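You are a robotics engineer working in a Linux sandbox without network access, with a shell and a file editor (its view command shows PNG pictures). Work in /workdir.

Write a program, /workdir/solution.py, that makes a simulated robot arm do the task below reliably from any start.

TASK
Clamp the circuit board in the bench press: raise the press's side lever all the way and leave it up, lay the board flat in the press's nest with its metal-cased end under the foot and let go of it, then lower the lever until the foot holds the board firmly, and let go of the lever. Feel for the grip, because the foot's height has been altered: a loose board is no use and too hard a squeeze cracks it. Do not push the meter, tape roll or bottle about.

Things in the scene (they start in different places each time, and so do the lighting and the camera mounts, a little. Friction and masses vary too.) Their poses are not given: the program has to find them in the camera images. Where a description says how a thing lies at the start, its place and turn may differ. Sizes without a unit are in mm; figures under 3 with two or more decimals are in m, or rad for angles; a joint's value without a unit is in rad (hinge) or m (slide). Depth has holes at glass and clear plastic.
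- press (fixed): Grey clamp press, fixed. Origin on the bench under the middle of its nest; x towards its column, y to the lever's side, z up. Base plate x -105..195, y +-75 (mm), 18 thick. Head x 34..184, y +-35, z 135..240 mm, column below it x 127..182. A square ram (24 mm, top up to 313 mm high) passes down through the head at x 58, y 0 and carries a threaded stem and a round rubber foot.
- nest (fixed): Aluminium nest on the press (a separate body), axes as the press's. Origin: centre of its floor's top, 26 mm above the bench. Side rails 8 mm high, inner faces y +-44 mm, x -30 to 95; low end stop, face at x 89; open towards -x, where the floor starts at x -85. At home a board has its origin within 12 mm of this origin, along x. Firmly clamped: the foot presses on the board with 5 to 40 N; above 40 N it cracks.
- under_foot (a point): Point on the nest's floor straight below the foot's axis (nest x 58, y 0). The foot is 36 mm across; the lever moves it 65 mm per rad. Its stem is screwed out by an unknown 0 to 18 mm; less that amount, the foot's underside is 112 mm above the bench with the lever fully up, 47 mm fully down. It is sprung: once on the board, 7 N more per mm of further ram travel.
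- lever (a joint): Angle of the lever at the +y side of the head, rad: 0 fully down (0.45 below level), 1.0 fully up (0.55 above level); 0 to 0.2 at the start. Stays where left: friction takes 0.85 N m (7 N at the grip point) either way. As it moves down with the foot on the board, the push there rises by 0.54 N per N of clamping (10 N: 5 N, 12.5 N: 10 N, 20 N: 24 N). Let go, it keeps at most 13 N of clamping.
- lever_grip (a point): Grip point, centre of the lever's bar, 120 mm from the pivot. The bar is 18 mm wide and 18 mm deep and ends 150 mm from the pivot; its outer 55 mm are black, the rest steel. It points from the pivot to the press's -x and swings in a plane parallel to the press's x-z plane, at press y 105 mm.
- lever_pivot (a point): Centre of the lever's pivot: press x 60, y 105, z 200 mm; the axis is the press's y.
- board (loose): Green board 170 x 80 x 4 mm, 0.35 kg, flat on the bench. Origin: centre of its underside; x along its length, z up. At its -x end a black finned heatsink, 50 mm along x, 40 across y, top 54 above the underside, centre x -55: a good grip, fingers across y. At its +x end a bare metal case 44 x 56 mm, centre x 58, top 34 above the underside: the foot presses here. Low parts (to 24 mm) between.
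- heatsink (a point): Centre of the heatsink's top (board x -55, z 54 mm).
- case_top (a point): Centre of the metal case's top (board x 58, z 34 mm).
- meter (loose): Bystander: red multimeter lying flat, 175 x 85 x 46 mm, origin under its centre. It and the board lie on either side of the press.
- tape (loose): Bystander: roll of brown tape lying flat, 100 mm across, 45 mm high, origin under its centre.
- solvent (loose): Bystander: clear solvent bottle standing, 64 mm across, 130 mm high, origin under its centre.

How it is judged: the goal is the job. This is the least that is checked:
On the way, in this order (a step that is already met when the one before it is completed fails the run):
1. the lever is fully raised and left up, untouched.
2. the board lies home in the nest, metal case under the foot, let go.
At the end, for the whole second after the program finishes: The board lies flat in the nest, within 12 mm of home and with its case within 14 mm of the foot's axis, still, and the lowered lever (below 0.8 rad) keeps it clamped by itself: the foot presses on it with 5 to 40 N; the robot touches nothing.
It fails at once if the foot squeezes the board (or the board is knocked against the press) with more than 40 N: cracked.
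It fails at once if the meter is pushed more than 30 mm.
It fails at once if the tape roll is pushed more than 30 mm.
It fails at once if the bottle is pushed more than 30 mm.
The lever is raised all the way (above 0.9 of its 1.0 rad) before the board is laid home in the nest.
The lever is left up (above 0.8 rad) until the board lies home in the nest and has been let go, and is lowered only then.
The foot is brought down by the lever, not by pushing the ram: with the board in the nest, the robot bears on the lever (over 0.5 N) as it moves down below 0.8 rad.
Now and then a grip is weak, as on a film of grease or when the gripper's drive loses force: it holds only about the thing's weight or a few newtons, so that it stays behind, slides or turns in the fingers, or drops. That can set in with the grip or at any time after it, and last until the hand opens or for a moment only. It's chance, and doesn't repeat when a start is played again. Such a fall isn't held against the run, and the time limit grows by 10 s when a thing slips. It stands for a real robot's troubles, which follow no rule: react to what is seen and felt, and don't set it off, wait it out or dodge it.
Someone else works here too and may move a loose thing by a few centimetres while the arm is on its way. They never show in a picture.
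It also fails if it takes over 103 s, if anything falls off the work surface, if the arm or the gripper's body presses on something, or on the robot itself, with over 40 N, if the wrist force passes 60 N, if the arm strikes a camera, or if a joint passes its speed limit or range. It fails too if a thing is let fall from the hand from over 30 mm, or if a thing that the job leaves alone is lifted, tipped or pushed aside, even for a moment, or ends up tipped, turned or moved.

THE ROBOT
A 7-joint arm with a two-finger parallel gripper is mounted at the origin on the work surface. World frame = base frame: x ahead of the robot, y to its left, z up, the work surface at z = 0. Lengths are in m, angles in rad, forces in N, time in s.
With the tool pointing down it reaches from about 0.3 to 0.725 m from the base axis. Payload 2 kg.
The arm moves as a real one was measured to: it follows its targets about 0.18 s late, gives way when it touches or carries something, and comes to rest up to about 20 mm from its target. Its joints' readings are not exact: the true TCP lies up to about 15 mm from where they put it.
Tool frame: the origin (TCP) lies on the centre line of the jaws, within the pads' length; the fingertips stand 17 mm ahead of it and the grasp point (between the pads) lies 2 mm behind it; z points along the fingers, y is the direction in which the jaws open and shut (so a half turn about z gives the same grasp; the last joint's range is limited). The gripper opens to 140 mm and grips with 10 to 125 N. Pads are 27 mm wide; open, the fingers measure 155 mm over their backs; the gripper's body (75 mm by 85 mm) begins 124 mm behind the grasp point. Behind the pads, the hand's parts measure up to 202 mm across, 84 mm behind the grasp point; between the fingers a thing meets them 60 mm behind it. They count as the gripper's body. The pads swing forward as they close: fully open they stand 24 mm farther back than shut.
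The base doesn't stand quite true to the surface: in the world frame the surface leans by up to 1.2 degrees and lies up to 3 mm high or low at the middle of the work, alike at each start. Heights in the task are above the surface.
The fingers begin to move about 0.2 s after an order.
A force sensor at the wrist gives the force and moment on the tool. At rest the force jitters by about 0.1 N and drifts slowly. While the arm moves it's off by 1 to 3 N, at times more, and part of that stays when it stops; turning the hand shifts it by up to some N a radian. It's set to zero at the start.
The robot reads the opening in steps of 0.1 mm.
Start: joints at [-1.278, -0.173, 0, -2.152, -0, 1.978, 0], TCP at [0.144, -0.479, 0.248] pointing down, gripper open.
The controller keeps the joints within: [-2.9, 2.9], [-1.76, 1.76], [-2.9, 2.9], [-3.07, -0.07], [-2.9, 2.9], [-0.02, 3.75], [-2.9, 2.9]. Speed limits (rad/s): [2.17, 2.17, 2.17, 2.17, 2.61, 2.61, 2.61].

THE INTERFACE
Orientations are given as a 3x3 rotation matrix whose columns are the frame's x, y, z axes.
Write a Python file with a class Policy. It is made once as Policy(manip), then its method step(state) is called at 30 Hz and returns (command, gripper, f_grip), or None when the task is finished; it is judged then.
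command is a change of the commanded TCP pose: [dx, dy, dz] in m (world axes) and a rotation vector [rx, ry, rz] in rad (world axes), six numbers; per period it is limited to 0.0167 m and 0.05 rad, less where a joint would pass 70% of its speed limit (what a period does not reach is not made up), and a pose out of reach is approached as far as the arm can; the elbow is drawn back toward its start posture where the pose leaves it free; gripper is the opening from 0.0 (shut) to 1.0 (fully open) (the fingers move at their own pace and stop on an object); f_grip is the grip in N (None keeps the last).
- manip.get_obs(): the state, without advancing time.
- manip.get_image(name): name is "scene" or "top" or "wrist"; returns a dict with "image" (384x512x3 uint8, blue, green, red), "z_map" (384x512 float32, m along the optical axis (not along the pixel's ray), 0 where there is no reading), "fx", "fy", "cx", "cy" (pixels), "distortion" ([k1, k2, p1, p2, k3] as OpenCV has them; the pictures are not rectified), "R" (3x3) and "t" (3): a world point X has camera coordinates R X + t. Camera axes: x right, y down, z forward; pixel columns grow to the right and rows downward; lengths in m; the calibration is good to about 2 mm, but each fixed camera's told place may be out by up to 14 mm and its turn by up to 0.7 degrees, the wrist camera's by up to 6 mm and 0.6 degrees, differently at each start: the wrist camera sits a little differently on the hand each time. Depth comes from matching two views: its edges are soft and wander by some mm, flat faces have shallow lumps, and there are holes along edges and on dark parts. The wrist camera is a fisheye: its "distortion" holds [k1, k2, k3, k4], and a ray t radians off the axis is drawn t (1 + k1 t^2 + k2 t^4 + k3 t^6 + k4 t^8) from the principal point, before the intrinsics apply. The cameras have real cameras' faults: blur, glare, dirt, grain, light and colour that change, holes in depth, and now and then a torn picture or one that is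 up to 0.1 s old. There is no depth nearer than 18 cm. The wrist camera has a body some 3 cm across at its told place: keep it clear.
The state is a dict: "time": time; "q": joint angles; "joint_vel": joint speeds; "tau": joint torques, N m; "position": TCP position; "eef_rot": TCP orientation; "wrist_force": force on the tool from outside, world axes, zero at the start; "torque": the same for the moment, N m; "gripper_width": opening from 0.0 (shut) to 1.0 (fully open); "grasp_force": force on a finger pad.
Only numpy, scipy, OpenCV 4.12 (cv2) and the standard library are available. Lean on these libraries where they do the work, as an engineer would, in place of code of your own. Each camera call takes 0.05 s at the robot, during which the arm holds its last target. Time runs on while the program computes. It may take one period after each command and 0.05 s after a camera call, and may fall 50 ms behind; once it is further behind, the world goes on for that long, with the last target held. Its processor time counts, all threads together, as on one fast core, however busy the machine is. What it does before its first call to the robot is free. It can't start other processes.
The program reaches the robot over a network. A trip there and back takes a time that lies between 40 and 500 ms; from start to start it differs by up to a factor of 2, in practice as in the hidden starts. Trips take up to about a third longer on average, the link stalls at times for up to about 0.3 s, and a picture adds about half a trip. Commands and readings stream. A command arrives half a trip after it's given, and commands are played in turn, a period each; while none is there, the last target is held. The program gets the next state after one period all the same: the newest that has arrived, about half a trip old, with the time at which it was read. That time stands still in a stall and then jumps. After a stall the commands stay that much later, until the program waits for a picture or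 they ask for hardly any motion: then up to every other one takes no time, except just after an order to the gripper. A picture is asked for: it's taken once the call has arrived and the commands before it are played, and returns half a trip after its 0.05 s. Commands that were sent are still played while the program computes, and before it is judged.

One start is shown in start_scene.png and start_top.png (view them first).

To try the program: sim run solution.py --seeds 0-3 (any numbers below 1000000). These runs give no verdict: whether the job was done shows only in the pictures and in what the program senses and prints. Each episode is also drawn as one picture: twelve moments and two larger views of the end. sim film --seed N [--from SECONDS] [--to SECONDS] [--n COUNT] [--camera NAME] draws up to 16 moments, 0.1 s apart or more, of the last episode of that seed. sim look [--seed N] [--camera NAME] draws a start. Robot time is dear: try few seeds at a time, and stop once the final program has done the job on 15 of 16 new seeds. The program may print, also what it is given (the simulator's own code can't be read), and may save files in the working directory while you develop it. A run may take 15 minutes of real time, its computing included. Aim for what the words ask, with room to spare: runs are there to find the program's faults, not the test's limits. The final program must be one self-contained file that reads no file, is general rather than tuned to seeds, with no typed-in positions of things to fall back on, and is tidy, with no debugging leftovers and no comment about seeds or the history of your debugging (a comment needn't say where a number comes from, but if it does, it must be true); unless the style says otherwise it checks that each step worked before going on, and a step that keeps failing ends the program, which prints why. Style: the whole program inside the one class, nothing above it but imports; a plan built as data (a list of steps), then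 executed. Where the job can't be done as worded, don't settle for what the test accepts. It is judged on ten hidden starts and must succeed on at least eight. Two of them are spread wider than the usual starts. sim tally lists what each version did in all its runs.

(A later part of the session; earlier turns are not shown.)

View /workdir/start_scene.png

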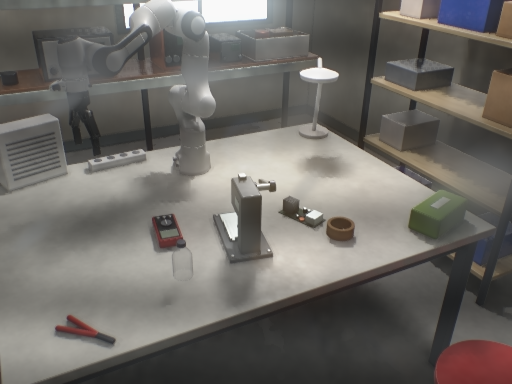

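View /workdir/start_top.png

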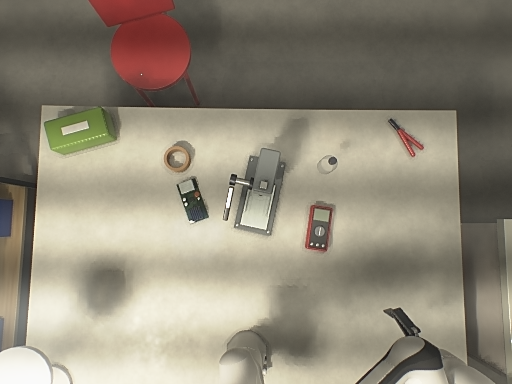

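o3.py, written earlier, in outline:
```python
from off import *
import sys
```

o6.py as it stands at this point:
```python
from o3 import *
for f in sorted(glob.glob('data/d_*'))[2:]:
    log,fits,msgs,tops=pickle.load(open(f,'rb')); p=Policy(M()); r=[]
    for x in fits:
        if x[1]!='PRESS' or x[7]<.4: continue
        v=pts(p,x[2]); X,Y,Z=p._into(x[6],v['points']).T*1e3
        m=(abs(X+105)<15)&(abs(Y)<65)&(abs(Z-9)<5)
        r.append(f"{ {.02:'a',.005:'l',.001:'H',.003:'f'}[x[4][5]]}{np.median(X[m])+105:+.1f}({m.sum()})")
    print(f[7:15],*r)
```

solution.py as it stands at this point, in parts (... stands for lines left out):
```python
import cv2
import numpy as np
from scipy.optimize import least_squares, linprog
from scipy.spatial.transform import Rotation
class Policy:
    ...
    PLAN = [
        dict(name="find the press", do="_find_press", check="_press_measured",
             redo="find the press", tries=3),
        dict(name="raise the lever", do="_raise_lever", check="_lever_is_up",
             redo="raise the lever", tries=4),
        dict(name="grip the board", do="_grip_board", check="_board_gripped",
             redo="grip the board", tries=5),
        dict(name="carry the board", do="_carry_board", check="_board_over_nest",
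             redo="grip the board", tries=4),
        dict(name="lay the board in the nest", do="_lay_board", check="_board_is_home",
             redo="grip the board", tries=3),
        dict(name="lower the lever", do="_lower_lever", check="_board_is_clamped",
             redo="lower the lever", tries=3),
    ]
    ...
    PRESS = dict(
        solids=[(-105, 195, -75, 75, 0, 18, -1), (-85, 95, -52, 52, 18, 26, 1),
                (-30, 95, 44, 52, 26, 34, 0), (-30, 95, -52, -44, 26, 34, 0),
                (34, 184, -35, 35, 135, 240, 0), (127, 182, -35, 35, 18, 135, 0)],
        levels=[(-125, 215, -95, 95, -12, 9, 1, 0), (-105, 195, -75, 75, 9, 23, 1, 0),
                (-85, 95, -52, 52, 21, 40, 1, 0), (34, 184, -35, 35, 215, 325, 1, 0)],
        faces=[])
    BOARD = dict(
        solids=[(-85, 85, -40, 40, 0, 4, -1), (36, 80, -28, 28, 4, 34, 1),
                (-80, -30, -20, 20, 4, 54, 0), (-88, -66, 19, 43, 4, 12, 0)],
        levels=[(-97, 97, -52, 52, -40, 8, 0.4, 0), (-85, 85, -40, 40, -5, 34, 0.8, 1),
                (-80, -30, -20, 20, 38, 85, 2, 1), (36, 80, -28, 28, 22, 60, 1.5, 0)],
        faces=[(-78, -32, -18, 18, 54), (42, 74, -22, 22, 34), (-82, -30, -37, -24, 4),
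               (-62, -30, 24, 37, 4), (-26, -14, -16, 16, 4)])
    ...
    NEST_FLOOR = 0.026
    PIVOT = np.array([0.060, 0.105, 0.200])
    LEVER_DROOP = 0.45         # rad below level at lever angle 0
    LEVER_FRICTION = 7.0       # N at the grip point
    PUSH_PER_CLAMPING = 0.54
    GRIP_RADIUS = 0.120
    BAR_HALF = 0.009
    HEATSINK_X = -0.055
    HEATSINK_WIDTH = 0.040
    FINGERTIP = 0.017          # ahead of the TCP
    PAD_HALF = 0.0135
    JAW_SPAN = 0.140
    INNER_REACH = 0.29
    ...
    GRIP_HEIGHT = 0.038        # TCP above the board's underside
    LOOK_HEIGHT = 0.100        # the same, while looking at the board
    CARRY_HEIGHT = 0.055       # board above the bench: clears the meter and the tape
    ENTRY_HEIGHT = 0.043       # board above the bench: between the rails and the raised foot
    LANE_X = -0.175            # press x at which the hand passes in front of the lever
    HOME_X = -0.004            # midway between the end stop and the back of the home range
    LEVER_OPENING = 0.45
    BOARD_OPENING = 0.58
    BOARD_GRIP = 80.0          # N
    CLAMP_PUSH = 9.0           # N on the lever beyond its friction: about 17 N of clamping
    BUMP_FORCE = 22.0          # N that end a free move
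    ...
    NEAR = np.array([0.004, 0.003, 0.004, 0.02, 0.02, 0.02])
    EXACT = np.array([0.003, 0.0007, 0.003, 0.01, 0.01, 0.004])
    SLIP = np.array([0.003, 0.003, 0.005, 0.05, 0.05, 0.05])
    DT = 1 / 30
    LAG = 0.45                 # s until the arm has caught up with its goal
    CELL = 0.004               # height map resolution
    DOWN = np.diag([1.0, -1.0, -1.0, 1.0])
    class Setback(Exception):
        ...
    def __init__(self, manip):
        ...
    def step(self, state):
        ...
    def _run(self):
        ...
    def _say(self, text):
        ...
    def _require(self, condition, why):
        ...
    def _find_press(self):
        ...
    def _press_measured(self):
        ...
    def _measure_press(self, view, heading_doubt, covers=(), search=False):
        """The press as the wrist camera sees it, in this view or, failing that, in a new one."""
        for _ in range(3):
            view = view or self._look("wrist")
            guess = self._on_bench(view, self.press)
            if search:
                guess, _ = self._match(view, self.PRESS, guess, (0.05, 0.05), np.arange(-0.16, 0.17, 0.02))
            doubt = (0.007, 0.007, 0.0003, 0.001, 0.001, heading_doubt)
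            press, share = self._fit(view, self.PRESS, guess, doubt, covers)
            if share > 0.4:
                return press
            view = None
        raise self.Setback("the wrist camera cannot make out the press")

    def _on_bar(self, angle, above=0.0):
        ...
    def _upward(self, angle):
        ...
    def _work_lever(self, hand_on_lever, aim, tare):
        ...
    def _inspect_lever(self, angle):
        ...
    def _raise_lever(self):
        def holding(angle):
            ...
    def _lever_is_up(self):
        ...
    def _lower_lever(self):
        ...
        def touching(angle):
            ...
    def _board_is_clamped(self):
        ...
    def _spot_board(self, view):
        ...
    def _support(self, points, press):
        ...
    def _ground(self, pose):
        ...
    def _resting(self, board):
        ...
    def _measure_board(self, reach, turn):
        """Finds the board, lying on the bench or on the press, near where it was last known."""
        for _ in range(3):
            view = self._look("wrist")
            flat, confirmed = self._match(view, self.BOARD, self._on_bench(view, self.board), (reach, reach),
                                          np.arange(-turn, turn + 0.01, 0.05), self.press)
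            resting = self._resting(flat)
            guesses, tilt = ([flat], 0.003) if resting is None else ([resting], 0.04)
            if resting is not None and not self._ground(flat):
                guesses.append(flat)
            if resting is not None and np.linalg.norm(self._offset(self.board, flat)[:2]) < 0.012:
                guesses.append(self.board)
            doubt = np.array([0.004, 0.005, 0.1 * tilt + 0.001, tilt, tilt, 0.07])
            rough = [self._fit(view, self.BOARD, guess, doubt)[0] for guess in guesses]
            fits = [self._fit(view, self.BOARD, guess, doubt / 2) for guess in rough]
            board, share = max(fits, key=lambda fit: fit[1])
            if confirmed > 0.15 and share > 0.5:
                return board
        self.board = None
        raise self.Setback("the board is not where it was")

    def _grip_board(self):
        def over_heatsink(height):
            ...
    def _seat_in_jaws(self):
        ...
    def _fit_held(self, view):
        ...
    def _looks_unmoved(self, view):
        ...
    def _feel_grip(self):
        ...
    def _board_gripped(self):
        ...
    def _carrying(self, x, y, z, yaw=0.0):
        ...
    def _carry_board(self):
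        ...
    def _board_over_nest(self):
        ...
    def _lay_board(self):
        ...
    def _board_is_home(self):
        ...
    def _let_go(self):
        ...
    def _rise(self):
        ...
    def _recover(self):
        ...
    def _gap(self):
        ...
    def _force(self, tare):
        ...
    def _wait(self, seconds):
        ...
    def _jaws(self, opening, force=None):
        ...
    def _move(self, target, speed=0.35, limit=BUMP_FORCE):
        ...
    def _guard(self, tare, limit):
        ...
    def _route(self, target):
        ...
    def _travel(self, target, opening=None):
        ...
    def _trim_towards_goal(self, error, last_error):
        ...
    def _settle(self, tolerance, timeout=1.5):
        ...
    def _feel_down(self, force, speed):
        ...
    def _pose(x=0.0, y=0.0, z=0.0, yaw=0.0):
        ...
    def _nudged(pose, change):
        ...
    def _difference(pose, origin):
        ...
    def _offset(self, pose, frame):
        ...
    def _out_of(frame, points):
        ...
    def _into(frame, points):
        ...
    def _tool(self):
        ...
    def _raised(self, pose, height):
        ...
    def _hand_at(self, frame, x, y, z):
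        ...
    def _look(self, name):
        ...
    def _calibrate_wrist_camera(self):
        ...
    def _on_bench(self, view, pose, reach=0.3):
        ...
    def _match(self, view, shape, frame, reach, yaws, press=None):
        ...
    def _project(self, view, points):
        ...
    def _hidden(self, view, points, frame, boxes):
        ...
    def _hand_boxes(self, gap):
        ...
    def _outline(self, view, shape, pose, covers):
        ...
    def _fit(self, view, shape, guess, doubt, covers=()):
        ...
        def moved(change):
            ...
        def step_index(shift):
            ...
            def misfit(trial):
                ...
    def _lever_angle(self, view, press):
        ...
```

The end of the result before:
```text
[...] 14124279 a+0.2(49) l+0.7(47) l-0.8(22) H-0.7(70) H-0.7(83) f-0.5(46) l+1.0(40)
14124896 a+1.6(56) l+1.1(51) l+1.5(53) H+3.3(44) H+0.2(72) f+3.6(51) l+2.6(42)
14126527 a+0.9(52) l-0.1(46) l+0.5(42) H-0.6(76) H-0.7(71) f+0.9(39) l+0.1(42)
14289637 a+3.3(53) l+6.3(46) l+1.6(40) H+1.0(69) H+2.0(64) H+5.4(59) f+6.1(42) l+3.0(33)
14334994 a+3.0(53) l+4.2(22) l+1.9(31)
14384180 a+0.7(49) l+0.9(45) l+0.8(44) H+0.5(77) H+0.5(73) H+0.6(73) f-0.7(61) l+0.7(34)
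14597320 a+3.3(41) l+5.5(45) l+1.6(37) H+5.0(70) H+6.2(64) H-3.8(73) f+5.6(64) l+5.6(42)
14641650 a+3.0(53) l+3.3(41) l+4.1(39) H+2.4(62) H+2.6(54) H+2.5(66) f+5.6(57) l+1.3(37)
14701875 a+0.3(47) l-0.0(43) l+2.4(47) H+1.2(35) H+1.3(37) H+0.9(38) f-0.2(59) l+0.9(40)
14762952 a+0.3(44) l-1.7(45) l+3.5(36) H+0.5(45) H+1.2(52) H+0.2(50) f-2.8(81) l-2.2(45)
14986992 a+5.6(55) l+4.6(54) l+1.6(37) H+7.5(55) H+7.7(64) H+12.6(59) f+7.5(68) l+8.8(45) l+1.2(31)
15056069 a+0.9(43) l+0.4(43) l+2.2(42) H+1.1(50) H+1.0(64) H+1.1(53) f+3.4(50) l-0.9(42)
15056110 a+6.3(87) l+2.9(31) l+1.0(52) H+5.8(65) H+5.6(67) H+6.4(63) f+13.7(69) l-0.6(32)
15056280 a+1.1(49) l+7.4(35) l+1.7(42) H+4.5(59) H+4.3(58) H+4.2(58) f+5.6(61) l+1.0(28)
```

```bash
cd /workdir; python3 - <<'E'
s=open('solution.py').read()
def rep(a,b):
    global s
    assert s.count(a)==1,(a,s.count(a)); s=s.replace(a,b)
rep("""            doubt = (0.007, 0.007, 0.0003, 0.001, 0.001, heading_doubt)
""","""            doubt = [0.007, 0.007, 0.0003, 0.001, 0.001, heading_doubt]

            # A shadow can pass for the base plate's near end, so that end is taken from depth.
            near_end, _, _, _, _, thickness, _ = self.PRESS["solids"][0]
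            x, y, z = 1000 * self._into(guess, view["points"]).T
            on_end = (abs(x - near_end) < 20) & (abs(y) < 60) & (abs(z - thickness / 2) < 5)
            if on_end.sum() >= 12:
                guess = guess @ self._pose(x=(np.median(x[on_end]) - near_end) / 1000)
                doubt[0] = 0.0003
""")
rep("""            rough = [self._fit(view, self.BOARD, guess, doubt)[0] for guess in guesses]
            fits = [self._fit(view, self.BOARD, guess, doubt / 2) for guess in rough]
""","""            fits = [self._fit(view, self.BOARD, guess, doubt) for guess in guesses]
            fits += [self._fit(view, self.BOARD, rough, doubt / 2) for rough, _ in fits]
""")
open('solution.py','w').write(s)
E
cat > o6.py <<'E'
from o3 import *
class Q(Policy):
    def _fit(s,*a): r=super()._fit(*a); s.r=r; return r
    def _look(s,n): raise s.Setback
for f in sorted(glob.glob('data/d_*'))[2:]:
    log,fits,msgs,tops=pickle.load(open(f,'rb')); p=Q(M()); r=[]
    for x in fits:
        if x[1]!='PRESS' or x[7]<.4: continue
        v=pts(p,x[2]); p.press=x[3]
        try: p._measure_press(v,x[4][5],x[5])
        except p.Setback: pass
        T,q=p.r; o=p._offset(T,x[6])*1e3
        r.append(f"{ {.02:'a',.005:'l',.001:'H',.003:'f'}[x[4][5]]}{q:.2f}[{o[0]:.0f},{o[1]:.1f},{o[5]:.0f}]")
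    print(f[7:15],*r)
E
python3 o6.py
```

```text
13962550 a0.84[1,-0.0,0] l0.81[-1,-0.1,1] l0.91[-1,-0.1,-2] f0.84[-1,0.3,4] f0.82[-1,1.1,16] f0.76[-4,-0.1,-4] l0.82[-0,-0.0,-1] l0.88[-1,0.1,1]
13962553 a0.85[-0,0.3,-1] l0.98[0,0.0,1] l0.93[0,-0.0,-0] f0.92[-0,0.1,0] f0.92[-0,-0.0,1] f0.76[-0,0.4,-2] l0.93[-0,-0.1,-0]
14082439 a0.83[1,0.0,0] l0.90[-1,0.0,2] l0.95[-0,-0.0,-0] H0.78[-1,0.1,0] H0.88[1,0.0,0] f0.86[-1,-0.1,-3] l0.89[-0,0.0,1]
14082533 a0.86[0,-0.0,0] l0.91[-0,0.0,-1] l0.97[0,-0.1,1] H0.76[-1,-0.1,0] H0.71[-0,0.1,0] f0.70[-5,0.3,6] l0.88[-0,0.0,0]
14082580 a0.94[-0,-0.0,-0] l0.80[0,-0.5,-5] l0.84[0,-0.1,4] H0.81[-0,0.0,-0] H0.83[-0,0.1,-0] f0.92[-0,-0.1,0] l1.00[0,-0.2,-1]
14082653 a0.79[-0,0.3,-2] l0.87[0,-0.0,1] l0.89[-0,-0.0,-0] H0.95[0,-0.1,-0] H0.90[-0,0.0,-0] f0.91[0,0.2,2] l0.90[-1,0.2,-1]
14122595 a0.70[0,0.3,-1] l0.99[-0,-0.0,2] l0.98[0,-0.0,1] H0.87[-0,-0.0,-1] H0.89[-0,-0.1,0] f0.73[-1,0.8,8] l0.92[0,0.0,0]
14124279 a0.94[0,0.1,-1] l0.83[-0,-0.2,0] l0.96[-0,-0.0,-0] H0.97[-0,-0.0,-0] H0.97[-0,-0.0,0] f0.86[-0,0.0,0] l0.67[0,-0.4,-2]
14124896 a0.52[1,-0.3,4] l0.74[0,-0.4,-4] l0.92[0,-0.1,-1] H0.62[3,-0.3,-1] H0.73[-1,-0.1,0] f0.61[2,0.2,6] l0.83[-0,-0.2,0]
14126527 a0.78[0,0.4,-2] l0.95[-0,-0.1,0] l0.93[0,0.0,1] H0.72[-0,0.1,-0] H0.68[-0,0.2,1] f0.90[0,-0.0,-2] l0.93[-0,-0.0,-0]
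14289637 a0.82[4,0.1,-1] l0.77[6,-0.1,1] l0.88[0,0.0,1] H0.63[1,-0.0,0] H0.70[4,-0.1,-1] H0.61[5,0.1,1] f0.62[6,-0.1,-1] l0.80[1,-0.2,2]
14334994 a0.84[3,0.1,0] l0.75[4,-0.1,-2] l0.82[2,-0.1,3]
14384180 a0.85[-0,0.1,-1] l0.86[0,-0.1,-1] l0.77[-0,0.4,-3] H0.80[-0,0.0,0] H0.79[-0,0.0,0] H0.79[-0,0.1,0] f0.83[-0,-0.1,-1] l0.85[0,-0.2,-1]
14597320 a0.82[3,0.1,-3] l0.76[6,-0.2,0] l0.93[0,-0.0,1] H0.57[5,0.0,1] H0.72[9,0.0,0] H0.57[-4,-0.0,0] f0.83[8,-0.1,-1] l0.78[7,-0.2,4]
14641650 a0.84[3,0.1,0] l0.76[3,-0.2,-0] l0.81[4,-0.1,3] H0.67[2,0.0,-0] H0.65[3,-0.0,0] H0.60[2,-0.1,-0] f0.65[8,-1.0,-13] l0.91[1,-0.1,2]
14701875 a0.75[0,0.3,-1] l0.96[-0,0.1,-0] l0.96[0,-0.0,-1] H0.87[0,0.0,0] H0.85[0,0.1,0] H0.87[-0,0.1,-0] f0.80[-0,-0.1,-1] l0.86[0,0.1,0]
14762952 a0.85[0,0.0,-0] l0.93[-1,-0.0,2] l0.97[0,0.0,0] H0.73[1,0.0,-0] H0.72[2,0.1,-0] H0.76[1,0.1,0] f0.98[-1,0.2,2] l0.94[-1,0.1,-1]
14986992 a0.80[5,0.3,-2] l0.77[5,-0.1,-2] l0.92[0,-0.1,1] H0.53[8,-0.1,-0] H0.66[9,-0.0,-0] H0.68[14,0.0,-0] f0.86[9,0.4,5] l0.83[9,0.0,4] l0.79[1,-0.1,2]
15056069 a0.67[0,-0.0,3] l0.96[0,-0.0,1] l0.88[0,-0.0,-0] H0.73[0,-0.2,-1] H0.72[0,-0.1,-1] H0.68[0,-0.2,-1] f0.68[2,0.3,4] l0.83[-0,-0.0,0]
15056110 a0.62[3,0.7,-4] l0.77[2,0.1,3] l0.95[-0,-0.0,-1] H0.54[7,-0.1,-1] H0.46[6,0.0,-0] H0.50[6,-0.1,-1] f0.56[13,-0.1,1] l0.81[-0,0.2,7]
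15056280 a0.78[1,0.0,1] l0.72[6,-0.1,-1] l0.80[1,-0.0,1] H0.70[7,-0.0,-0] H0.71[7,-0.0,-0] H0.74[7,-0.0,-0] f0.68[8,-0.2,-3] l0.75[1,-0.0,1]
```

```bash
cd /workdir; sed -i 's/            if share > 0.4:/            if share > 0.33:/' solution.py; sim run solution.py --seeds 100-107
```

```text
seed 100: ran (46.72 s, 0.95 s of it while the program computed)
  peaks (forces smoothed over 0.04 s; joint_speed as a share of its limit): {'wrist_N': 21.99, 'joint_speed': 0.55}
  printed:
    [  3.8 s] find the press: it stands at x 0.632, y 0.001
    [ 14.5 s] raise the lever: it is at 0.99 rad
    [ 22.1 s] grip the board: it hangs level, with the jaws 37 mm apart
    [ 27.3 s] carry the board: it hangs 20 mm over the nest
    [ 34.7 s] lay the board in the nest: it lies -6 mm along, -0 mm across and -1 mm up from home
    [ 45.3 s] lower the lever: pressed to 19 N, let go, and it stays at 0.35 rad
seed 101: ran (48.77 s, 0.87 s of it while the program computed)
  peaks (forces smoothed over 0.04 s; joint_speed as a share of its limit): {'wrist_N': 23.63, 'joint_speed': 0.54}
  printed:
    [  3.5 s] find the press: it stands at x 0.600, y -0.051
    [ 14.9 s] raise the lever: it is at 1.02 rad
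    [ 23.8 s] grip the board: it hangs level, with the jaws 37 mm apart
    [ 30.4 s] carry the board: it hangs 16 mm over the nest
    [ 36.5 s] lay the board in the nest: it lies -3 mm along, 3 mm across and -1 mm up from home
    [ 47.4 s] lower the lever: pressed to 20 N, let go, and it stays at 0.34 rad
seed 102: ran (60.48 s, 1.36 s of it while the program computed)
  peaks (forces smoothed over 0.04 s; joint_speed as a share of its limit): {'wrist_N': 24.43, 'joint_speed': 0.48}; upsets: ['board was moved 26 mm at 17.1 s']
  printed:
    [  3.1 s] find the press: it stands at x 0.527, y -0.097
    [ 14.8 s] raise the lever: it is at 1.00 rad
    [ 23.5 s] could not grip the board: the grip has gone weak
    [ 30.0 s] could not grip the board: the grip has gone weak
    [ 37.9 s] grip the board: it hangs level, with the jaws 38 mm apart
    [ 43.9 s] carry the board: it hangs 18 mm over the nest
    [ 48.5 s] lay the board in the nest: it lies -5 mm along, 2 mm across and 0 mm up from home
    [ 59.1 s] lower the lever: pressed to 20 N, let go, and it stays at 0.19 rad
seed 103: ran (46.23 s, 0.94 s of it while the program computed)
  peaks (forces smoothed over 0.04 s; joint_speed as a share of its limit): {'wrist_N': 20.13, 'joint_speed': 0.48}; upsets: ['board was moved 18 mm at 2.4 s']
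  printed:
    [  3.9 s] find the press: it stands at x 0.624, y -0.127
    [ 15.1 s] raise the lever: it is at 0.99 rad
    [ 23.6 s] grip the board: it hangs level, with the jaws 37 mm apart
    [ 28.7 s] carry the board: it hangs 21 mm over the nest
    [ 33.9 s] lay the board in the nest: it lies -2 mm along, -3 mm across and -2 mm up from home
    [ 44.8 s] lower the lever: pressed to 22 N, let go, and it stays at 0.20 rad
seed 104: ran (47.08 s, 0.95 s of it while the program computed)
  peaks (forces smoothed over 0.04 s; joint_speed as a share of its limit): {'wrist_N': 22.24, 'joint_speed': 0.49}
  printed:
    [  3.4 s] find the press: it stands at x 0.568, y -0.018
    [ 14.4 s] raise the lever: it is at 1.00 rad
    [ 23.2 s] grip the board: it hangs level, with the jaws 37 mm apart
    [ 29.4 s] carry the board: it hangs 18 mm over the nest
    [ 34.7 s] lay the board in the nest: it lies -3 mm along, 2 mm across and -0 mm up from home
    [ 45.7 s] lower the lever: pressed to 20 N, let go, and it stays at 0.21 rad
seed 105: ran (53.77 s, 1.05 s of it while the program computed)
  peaks (forces smoothed over 0.04 s; joint_speed as a share of its limit): {'wrist_N': 24.04, 'joint_speed': 0.6}; upsets: ['board was moved 29 mm at 17.7 s']
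  printed:
    [  3.7 s] find the press: it stands at x 0.652, y -0.020
    [ 15.3 s] raise the lever: it is at 1.00 rad
    [ 26.0 s] grip the board: it hangs level, with the jaws 38 mm apart
    [ 31.5 s] carry the board: it hangs 19 mm over the nest
    [ 34.7 s] the board touched down 7 mm too high
    [ 40.9 s] lay the board in the nest: it lies -7 mm along, -0 mm across and -1 mm up from home
    [ 52.4 s] lower the lever: pressed to 20 N, let go, and it stays at 0.36 rad
seed 106: ran (48.29 s, 0.82 s of it while the program computed)
  peaks (forces smoothed over 0.04 s; joint_speed as a share of its limit): {'wrist_N': 23.29, 'joint_speed': 0.57}
  printed:
    [  3.7 s] find the press: it stands at x 0.642, y -0.047
    [ 14.9 s] raise the lever: it is at 0.99 rad
    [ 23.3 s] grip the board: it hangs level, with the jaws 37 mm apart
    [ 29.5 s] carry the board: it hangs 22 mm over the nest
    [ 36.4 s] lay the board in the nest: it lies -6 mm along, -2 mm across and -2 mm up from home
    [ 47.0 s] lower the lever: pressed to 21 N, let go, and it stays at 0.34 rad
seed 107: ran (48.08 s, 0.83 s of it while the program computed)
  peaks (forces smoothed over 0.04 s; joint_speed as a share of its limit): {'wrist_N': 20.92, 'joint_speed': 0.54}
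  printed:
    [  3.9 s] find the press: it stands at x 0.573, y -0.003
    [ 14.7 s] raise the lever: it is at 1.00 rad
    [ 22.8 s] grip the board: it hangs level, with the jaws 38 mm apart
    [ 28.9 s] carry the board: it hangs 19 mm over the nest
    [ 36.5 s] lay the board in the nest: it lies -9 mm along, -3 mm across and -3 mm up from home
    [ 46.7 s] lower the lever: pressed to 23 N, let go, and it stays at 0.41 rad
seed 100 drawn, picture: /workdir/pics/film_38_100.png
seed 101 drawn, picture: /workdir/pics/film_38_101.png
seed 102 drawn, picture: /workdir/pics/film_38_102.png
seed 103 drawn, picture: /workdir/pics/film_38_103.png
seed 104 drawn, picture: /workdir/pics/film_38_104.png
seed 105 drawn, picture: /workdir/pics/film_38_105.png
seed 106 drawn, picture: /workdir/pics/film_38_106.png
seed 107 drawn, picture: /workdir/pics/film_38_107.png
8 run
```

```bash
cd /workdir; sim run solution.py --seeds 108-115; python3 -c "
import cv2,numpy as np,glob,os
f=[max(glob.glob(f'pics/film_*_{s}.png'),key=os.path.getmtime) for s in range(100,116)]
I=[cv2.imread(x) for x in f]
def t(i):
    w=i[675:,:600]; top=i[675:,600:]
    return np.hstack([cv2.resize(w[190:330,220:380],(280,245),interpolation=cv2.INTER_CUBIC),cv2.resize(top[110:330,150:450],(334,245))])
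T=[t(i) for i in I]
cv2.imwrite('m0.png',np.vstack([np.hstack(T[k:k+3]+[0*T[0]]*(3-len(T[k:k+3]))) for k in range(0,16,3)]))"
```

View /workdir/m0.png

```text
seed 108: ran (47.86 s, 0.92 s of it while the program computed)
  peaks (forces smoothed over 0.04 s; joint_speed as a share of its limit): {'wrist_N': 20.21, 'joint_speed': 0.5}; upsets: ['board was moved 27 mm at 2.3 s']
  printed:
    [  3.5 s] find the press: it stands at x 0.562, y -0.039
    [ 14.3 s] raise the lever: it is at 1.01 rad
    [ 24.9 s] grip the board: it hangs level, with the jaws 38 mm apart
    [ 31.2 s] carry the board: it hangs 18 mm over the nest
    [ 36.1 s] lay the board in the nest: it lies -5 mm along, -1 mm across and 0 mm up from home
    [ 46.5 s] lower the lever: pressed to 23 N, let go, and it stays at 0.34 rad
seed 109: ran (48.07 s, 0.78 s of it while the program computed)
  peaks (forces smoothed over 0.04 s; joint_speed as a share of its limit): {'wrist_N': 24.93, 'joint_speed': 0.55}
  printed:
    [  3.5 s] find the press: it stands at x 0.611, y -0.076
    [ 15.2 s] raise the lever: it is at 1.01 rad
    [ 23.5 s] grip the board: it hangs level, with the jaws 37 mm apart
    [ 29.5 s] carry the board: it hangs 17 mm over the nest
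    [ 34.9 s] lay the board in the nest: it lies -3 mm along, 1 mm across and 0 mm up from home
    [ 46.7 s] lower the lever: pressed to 23 N, let go, and it stays at 0.24 rad
seed 110: ran (50.54 s, 1.02 s of it while the program computed)
  peaks (forces smoothed over 0.04 s; joint_speed as a share of its limit): {'wrist_N': 24.75, 'joint_speed': 0.49}
  printed:
    [  3.6 s] find the press: it stands at x 0.553, y -0.069
    [ 14.9 s] raise the lever: it is at 1.00 rad
    [ 24.2 s] grip the board: it hangs level, with the jaws 37 mm apart
    [ 31.4 s] carry the board: it hangs 16 mm over the nest
    [ 38.8 s] lay the board in the nest: it lies -2 mm along, -2 mm across and -1 mm up from home
    [ 49.2 s] lower the lever: pressed to 22 N, let go, and it stays at 0.32 rad
seed 111: ran (48.84 s, 0.97 s of it while the program computed)
  peaks (forces smoothed over 0.04 s; joint_speed as a share of its limit): {'wrist_N': 22.51, 'joint_speed': 0.46}
  printed:
    [  3.0 s] find the press: it stands at x 0.501, y -0.161
    [ 14.1 s] raise the lever: it is at 1.00 rad
    [ 23.2 s] grip the board: it hangs level, with the jaws 37 mm apart
    [ 30.7 s] carry the board: it hangs 20 mm over the nest
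    [ 36.7 s] lay the board in the nest: it lies -4 mm along, 1 mm across and 1 mm up from home
    [ 47.4 s] lower the lever: pressed to 22 N, let go, and it stays at 0.23 rad
seed 112: ran (53.13 s, 0.9 s of it while the program computed)
  peaks (forces smoothed over 0.04 s; joint_speed as a share of its limit): {'wrist_N': 19.9, 'joint_speed': 0.59}
  printed:
    [  3.8 s] find the press: it stands at x 0.636, y -0.031
    [ 15.2 s] raise the lever: it is at 1.02 rad
    [ 25.0 s] grip the board: it hangs level, with the jaws 37 mm apart
    [ 31.6 s] carry the board: it hangs 17 mm over the nest
    [ 39.9 s] lay the board in the nest: it lies -5 mm along, 3 mm across and 1 mm up from home
    [ 51.7 s] lower the lever: pressed to 21 N, let go, and it stays at 0.30 rad
seed 113: ran (48.06 s, 0.96 s of it while the program computed)
  peaks (forces smoothed over 0.04 s; joint_speed as a share of its limit): {'wrist_N': 22.58, 'joint_speed': 0.5}
  printed:
    [  3.8 s] find the press: it stands at x 0.560, y -0.001
    [ 15.3 s] raise the lever: it is at 1.00 rad
    [ 24.6 s] grip the board: it hangs level, with the jaws 38 mm apart
    [ 30.9 s] carry the board: it hangs 16 mm over the nest
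    [ 36.3 s] lay the board in the nest: it lies -5 mm along, 1 mm across and -0 mm up from home
    [ 46.6 s] lower the lever: pressed to 21 N, let go, and it stays at 0.30 rad
seed 114: ran (47.65 s, 0.85 s of it while the program computed)
  peaks (forces smoothed over 0.04 s; joint_speed as a share of its limit): {'wrist_N': 17.95, 'joint_speed': 0.52}
  printed:
    [  3.3 s] find the press: it stands at x 0.605, y -0.113
    [ 14.2 s] raise the lever: it is at 0.99 rad
    [ 22.6 s] grip the board: it hangs level, with the jaws 38 mm apart
    [ 28.3 s] carry the board: it hangs 21 mm over the nest
    [ 35.8 s] lay the board in the nest: it lies -9 mm along, -1 mm across and 0 mm up from home
    [ 46.3 s] lower the lever: pressed to 21 N, let go, and it stays at 0.31 rad
seed 115: ran (47.87 s, 0.82 s of it while the program computed)
  peaks (forces smoothed over 0.04 s; joint_speed as a share of its limit): {'wrist_N': 16.33, 'joint_speed': 0.49}
  printed:
    [  3.3 s] find the press: it stands at x 0.576, y -0.120
    [ 14.2 s] raise the lever: it is at 1.00 rad
    [ 22.8 s] grip the board: it hangs level, with the jaws 38 mm apart
    [ 29.4 s] carry the board: it hangs 18 mm over the nest
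    [ 35.8 s] lay the board in the nest: it lies 1 mm along, -3 mm across and -0 mm up from home
    [ 46.5 s] lower the lever: pressed to 20 N, let go, and it stays at 0.16 rad
seed 108 drawn, picture: /workdir/pics/film_46_108.png
seed 109 drawn, picture: /workdir/pics/film_46_109.png
seed 110 drawn, picture: /workdir/pics/film_46_110.png
seed 111 drawn, picture: /workdir/pics/film_46_111.png
seed 112 drawn, picture: /workdir/pics/film_46_112.png
seed 113 drawn, picture: /workdir/pics/film_46_113.png
seed 114 drawn, picture: /workdir/pics/film_46_114.png
seed 115 drawn, picture: /workdir/pics/film_46_115.png
8 run
```

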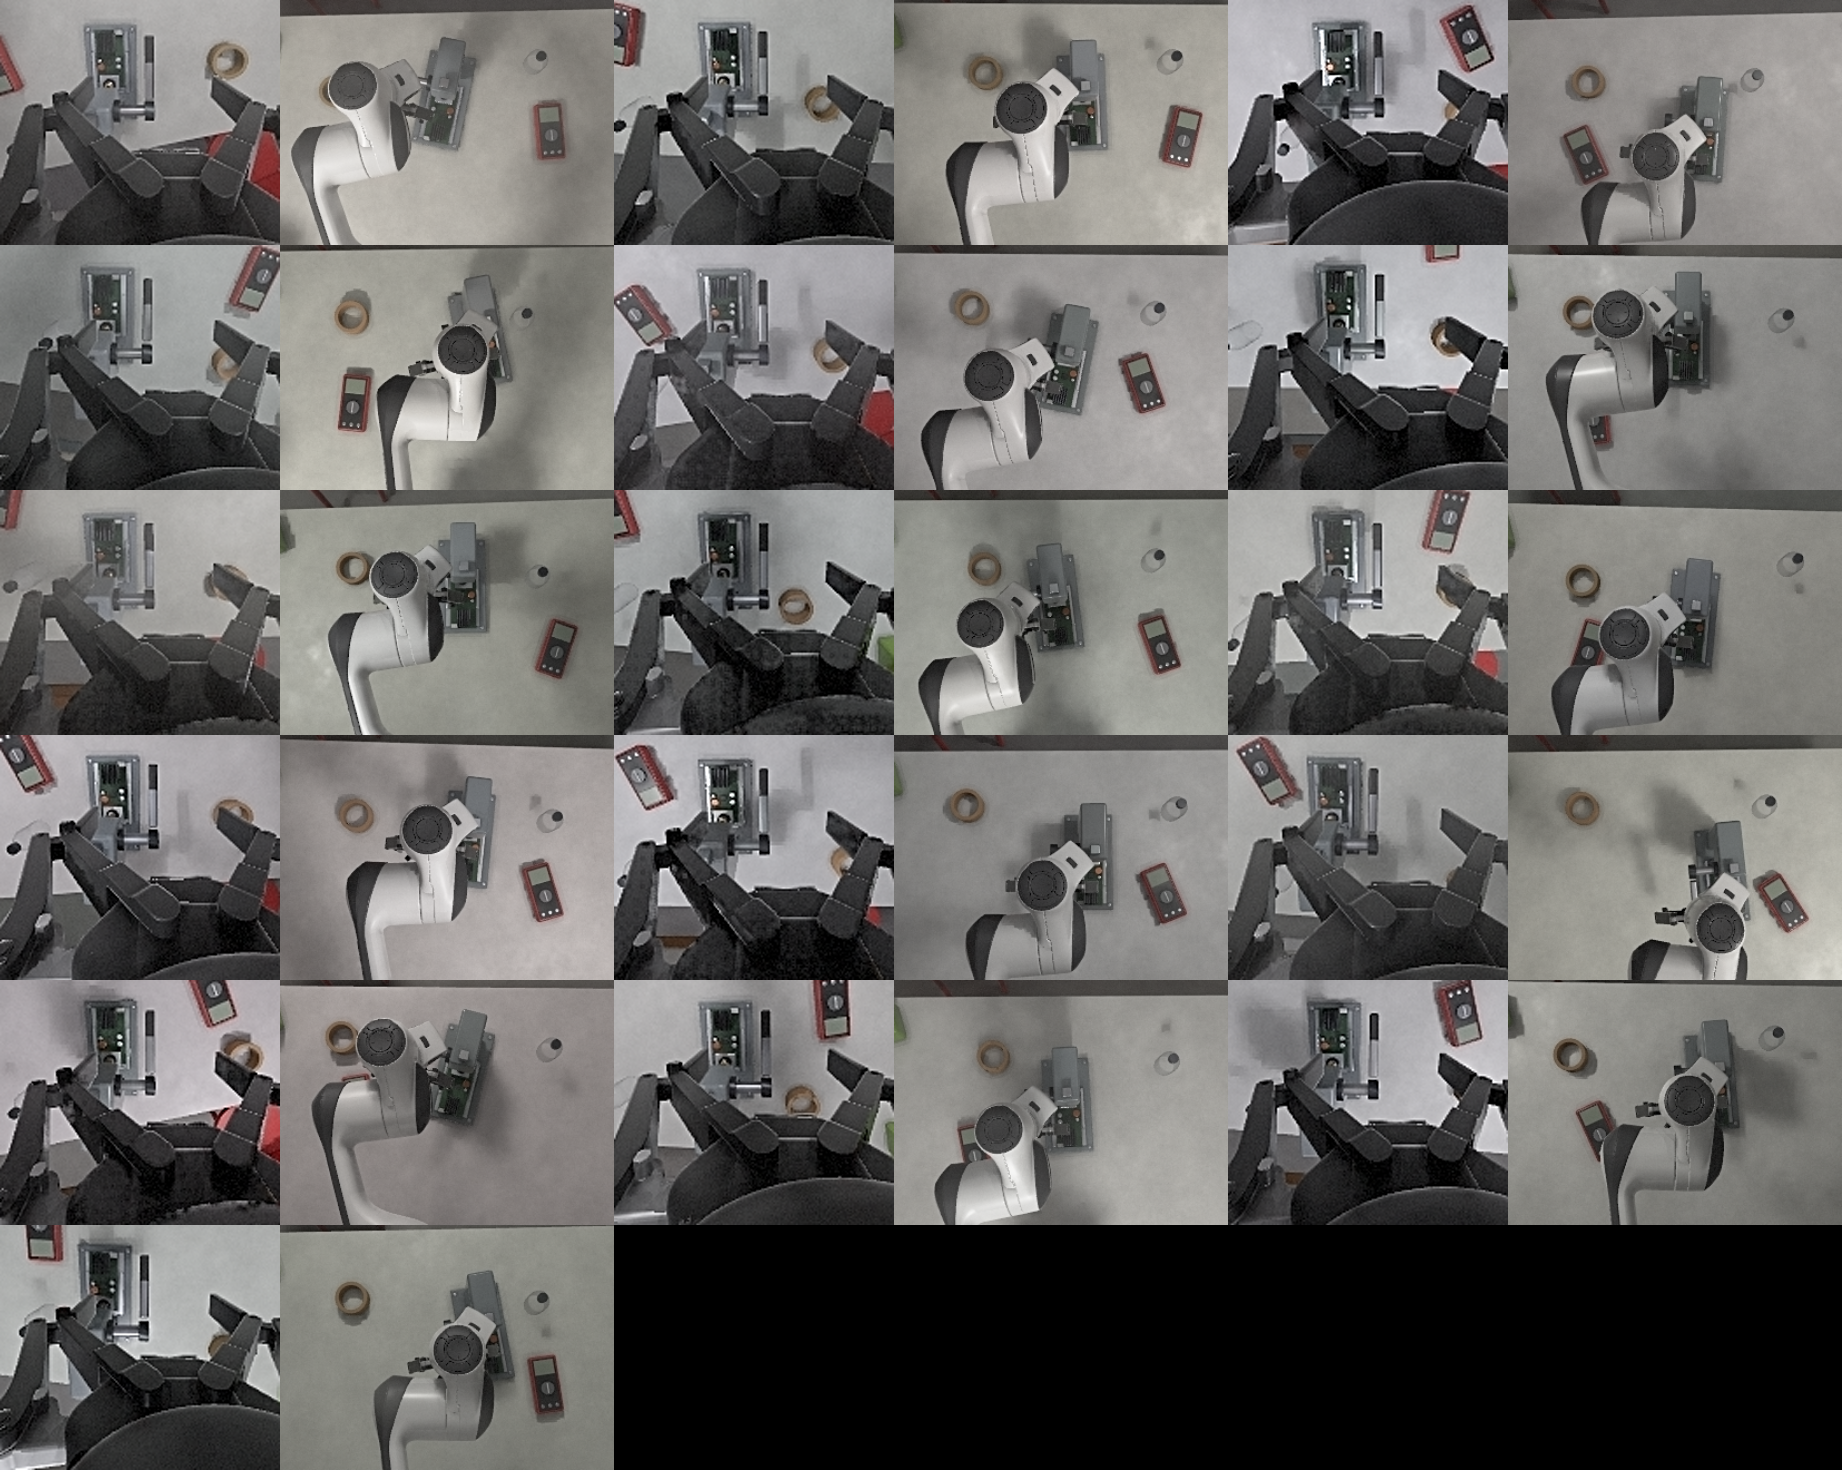

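```bash
cd /workdir; sim film --seed 107 --from 36.2 --to 36.4 --n 1 --camera wrist; sim film --seed 114 --from 35.5 --to 35.7 --n 1 --camera wrist; python3 -c "
import cv2,numpy as np,glob,os
I=[cv2.imread(max(glob.glob(f'pics/part_*_{s}.png'),key=os.path.getmtime)) for s in (107,114)]
print(I[0].shape)
h,w=I[0].shape[:2]; w=h*4//3
cv2.imwrite('m0.png',np.hstack([cv2.resize(i[int(h*.38):int(h*.7),int(w*.4):int(w*.64)],(800,800),interpolation=cv2.INTER_CUBIC) for i in I]))"; sim tally solution.py; head -48 solution.py; grep -nE "seed|open\(|pickle|TODO" solution.py; wc -l solution.py
```

View /workdir/m0.png

```text
picture: /workdir/pics/part_1_107.png
picture: /workdir/pics/part_2_114.png
(450, 1200, 3)
versions 1-3: 9 runs
version 4, dev.py: 2 runs, on seeds 4-5; peak wrist force 31 N, highest fall 0 mm, largest shift of a thing to be left alone 0 mm
version 5, dev.py: 8 runs, on seeds 6-13; peak wrist force 24 N, highest fall 0 mm, largest shift of a thing to be left alone 0 mm
version 6, dev.py: 1 runs, on seeds 14; peak wrist force 22 N, highest fall 0 mm, largest shift of a thing to be left alone 0 mm
version 7, dev.py: 1 runs, on seeds 15; peak wrist force 25 N, highest fall 8 mm, largest shift of a thing to be left alone 0 mm
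version 8, dev.py: 1 runs, on seeds 16; peak wrist force 25 N, highest fall 3 mm, largest shift of a thing to be left alone 0 mm
version 9, dev.py: 1 runs, on seeds 14; peak wrist force 23 N, highest fall 0 mm, largest shift of a thing to be left alone 0 mm
version 10, dev.py: 1 runs, on seeds 15; peak wrist force 25 N, highest fall 8 mm, largest shift of a thing to be left alone 0 mm
version 11, dev.py: 1 runs, on seeds 17; peak wrist force 22 N, highest fall 1 mm, largest shift of a thing to be left alone 0 mm
version 12, dev.py: 1 runs, on seeds 18; peak wrist force 23 N, highest fall 0 mm, largest shift of a thing to be left alone 0 mm
version 13, dev.py: 1 runs, on seeds 14; peak wrist force 22 N, highest fall 0 mm, largest shift of a thing to be left alone 0 mm
version 14, dev.py: 3 runs, on seeds 3,24,34; peak wrist force 22 N, highest fall 0 mm, largest shift of a thing to be left alone 0 mm
version 15, solution.py as it stands: 16 runs, on seeds 100-115; peak wrist force 25 N, highest fall 0 mm, largest shift of a thing to be left alone 0 mm
import cv2
import numpy as np
from scipy.optimize import least_squares, linprog
from scipy.spatial.transform import Rotation


class Policy:
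    """Clamps a circuit board in a bench press.

    The top camera finds things roughly. The wrist camera then measures each from close by, so
    that the arm's own errors cancel. Contacts are felt with the wrist force sensor.
    Poses are 4x4 matrices. Lengths are in m, except in the shape tables, which are in mm.
    """

    # A step is an action and a check; when either fails, the plan resumes at `redo`.
    PLAN = [
        dict(name="find the press", do="_find_press", check="_press_measured",
             redo="find the press", tries=3),
        dict(name="raise the lever", do="_raise_lever", check="_lever_is_up",
             redo="raise the lever", tries=4),
        dict(name="grip the board", do="_grip_board", check="_board_gripped",
             redo="grip the board", tries=5),
        dict(name="carry the board", do="_carry_board", check="_board_over_nest",
             redo="grip the board", tries=4),
        dict(name="lay the board in the nest", do="_lay_board", check="_board_is_home",
             redo="grip the board", tries=3),
        dict(name="lower the lever", do="_lower_lever", check="_board_is_clamped",
             redo="lower the lever", tries=3),
    ]

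    # solids: x, y and z ranges, and the outline's look (1 lighter inside, -1 darker, 0 unused).
    # levels: x and y ranges, band of heights seen there, weight, and whether it is dark;
    #         later rows cover earlier ones.
    # faces: x and y ranges and height of flat tops that give good depth.
    PRESS = dict(
        solids=[(-105, 195, -75, 75, 0, 18, -1), (-85, 95, -52, 52, 18, 26, 1),
                (-30, 95, 44, 52, 26, 34, 0), (-30, 95, -52, -44, 26, 34, 0),
                (34, 184, -35, 35, 135, 240, 0), (127, 182, -35, 35, 18, 135, 0)],
        levels=[(-125, 215, -95, 95, -12, 9, 1, 0), (-105, 195, -75, 75, 9, 23, 1, 0),
                (-85, 95, -52, 52, 21, 40, 1, 0), (34, 184, -35, 35, 215, 325, 1, 0)],
        faces=[])
    BOARD = dict(
        solids=[(-85, 85, -40, 40, 0, 4, -1), (36, 80, -28, 28, 4, 34, 1),
                (-80, -30, -20, 20, 4, 54, 0), (-88, -66, 19, 43, 4, 12, 0)],
        levels=[(-97, 97, -52, 52, -40, 8, 0.4, 0), (-85, 85, -40, 40, -5, 34, 0.8, 1),
                (-80, -30, -20, 20, 38, 85, 2, 1), (36, 80, -28, 28, 22, 60, 1.5, 0)],
        faces=[(-78, -32, -18, 18, 54), (42, 74, -22, 22, 34), (-82, -30, -37, -24, 4),
               (-62, -30, 24, 37, 4), (-26, -14, -16, 16, 4)])
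884 solution.py
```

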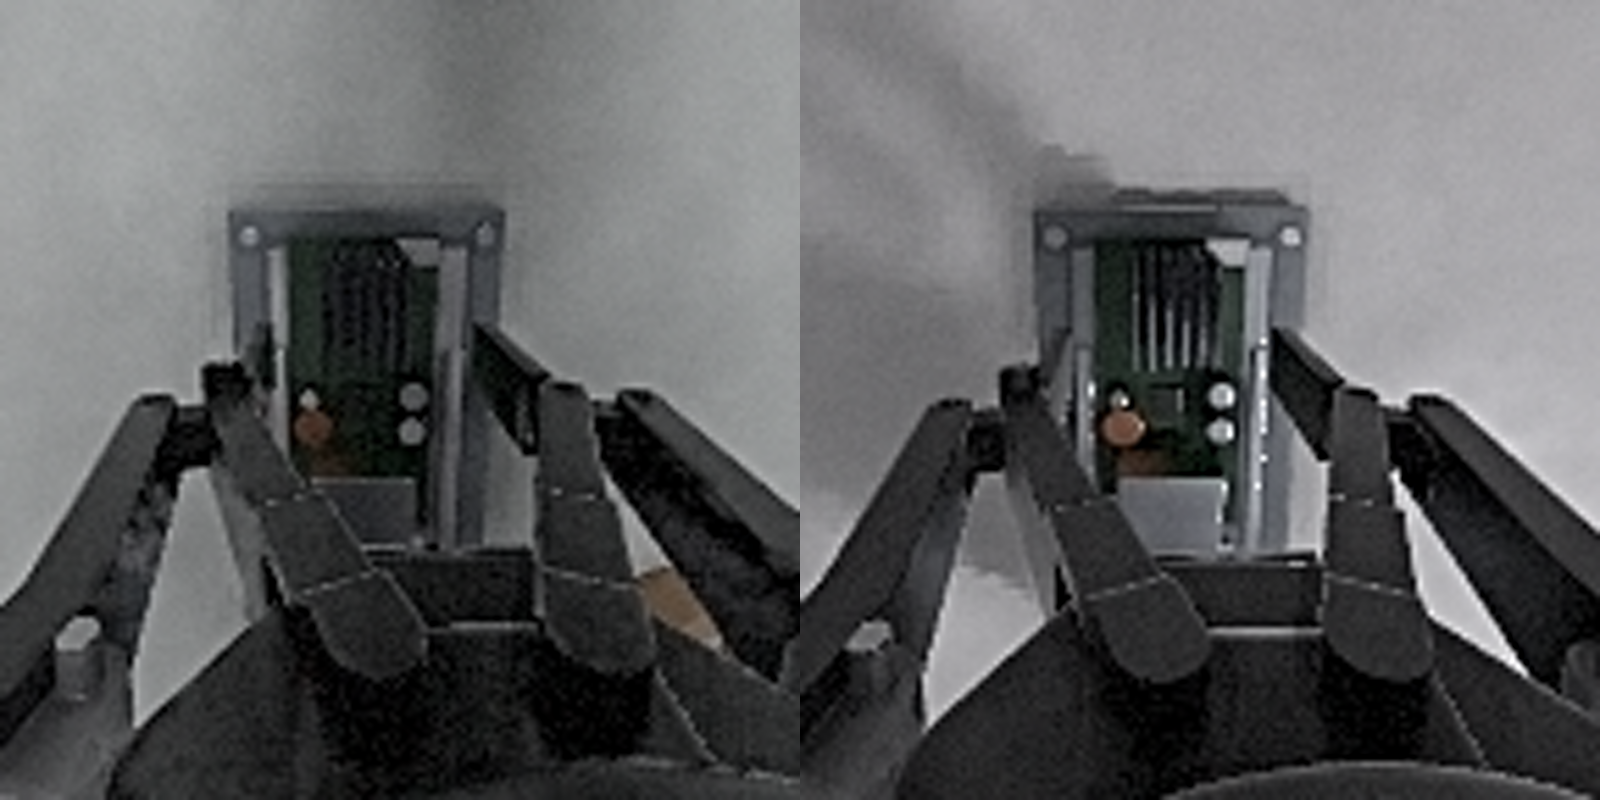

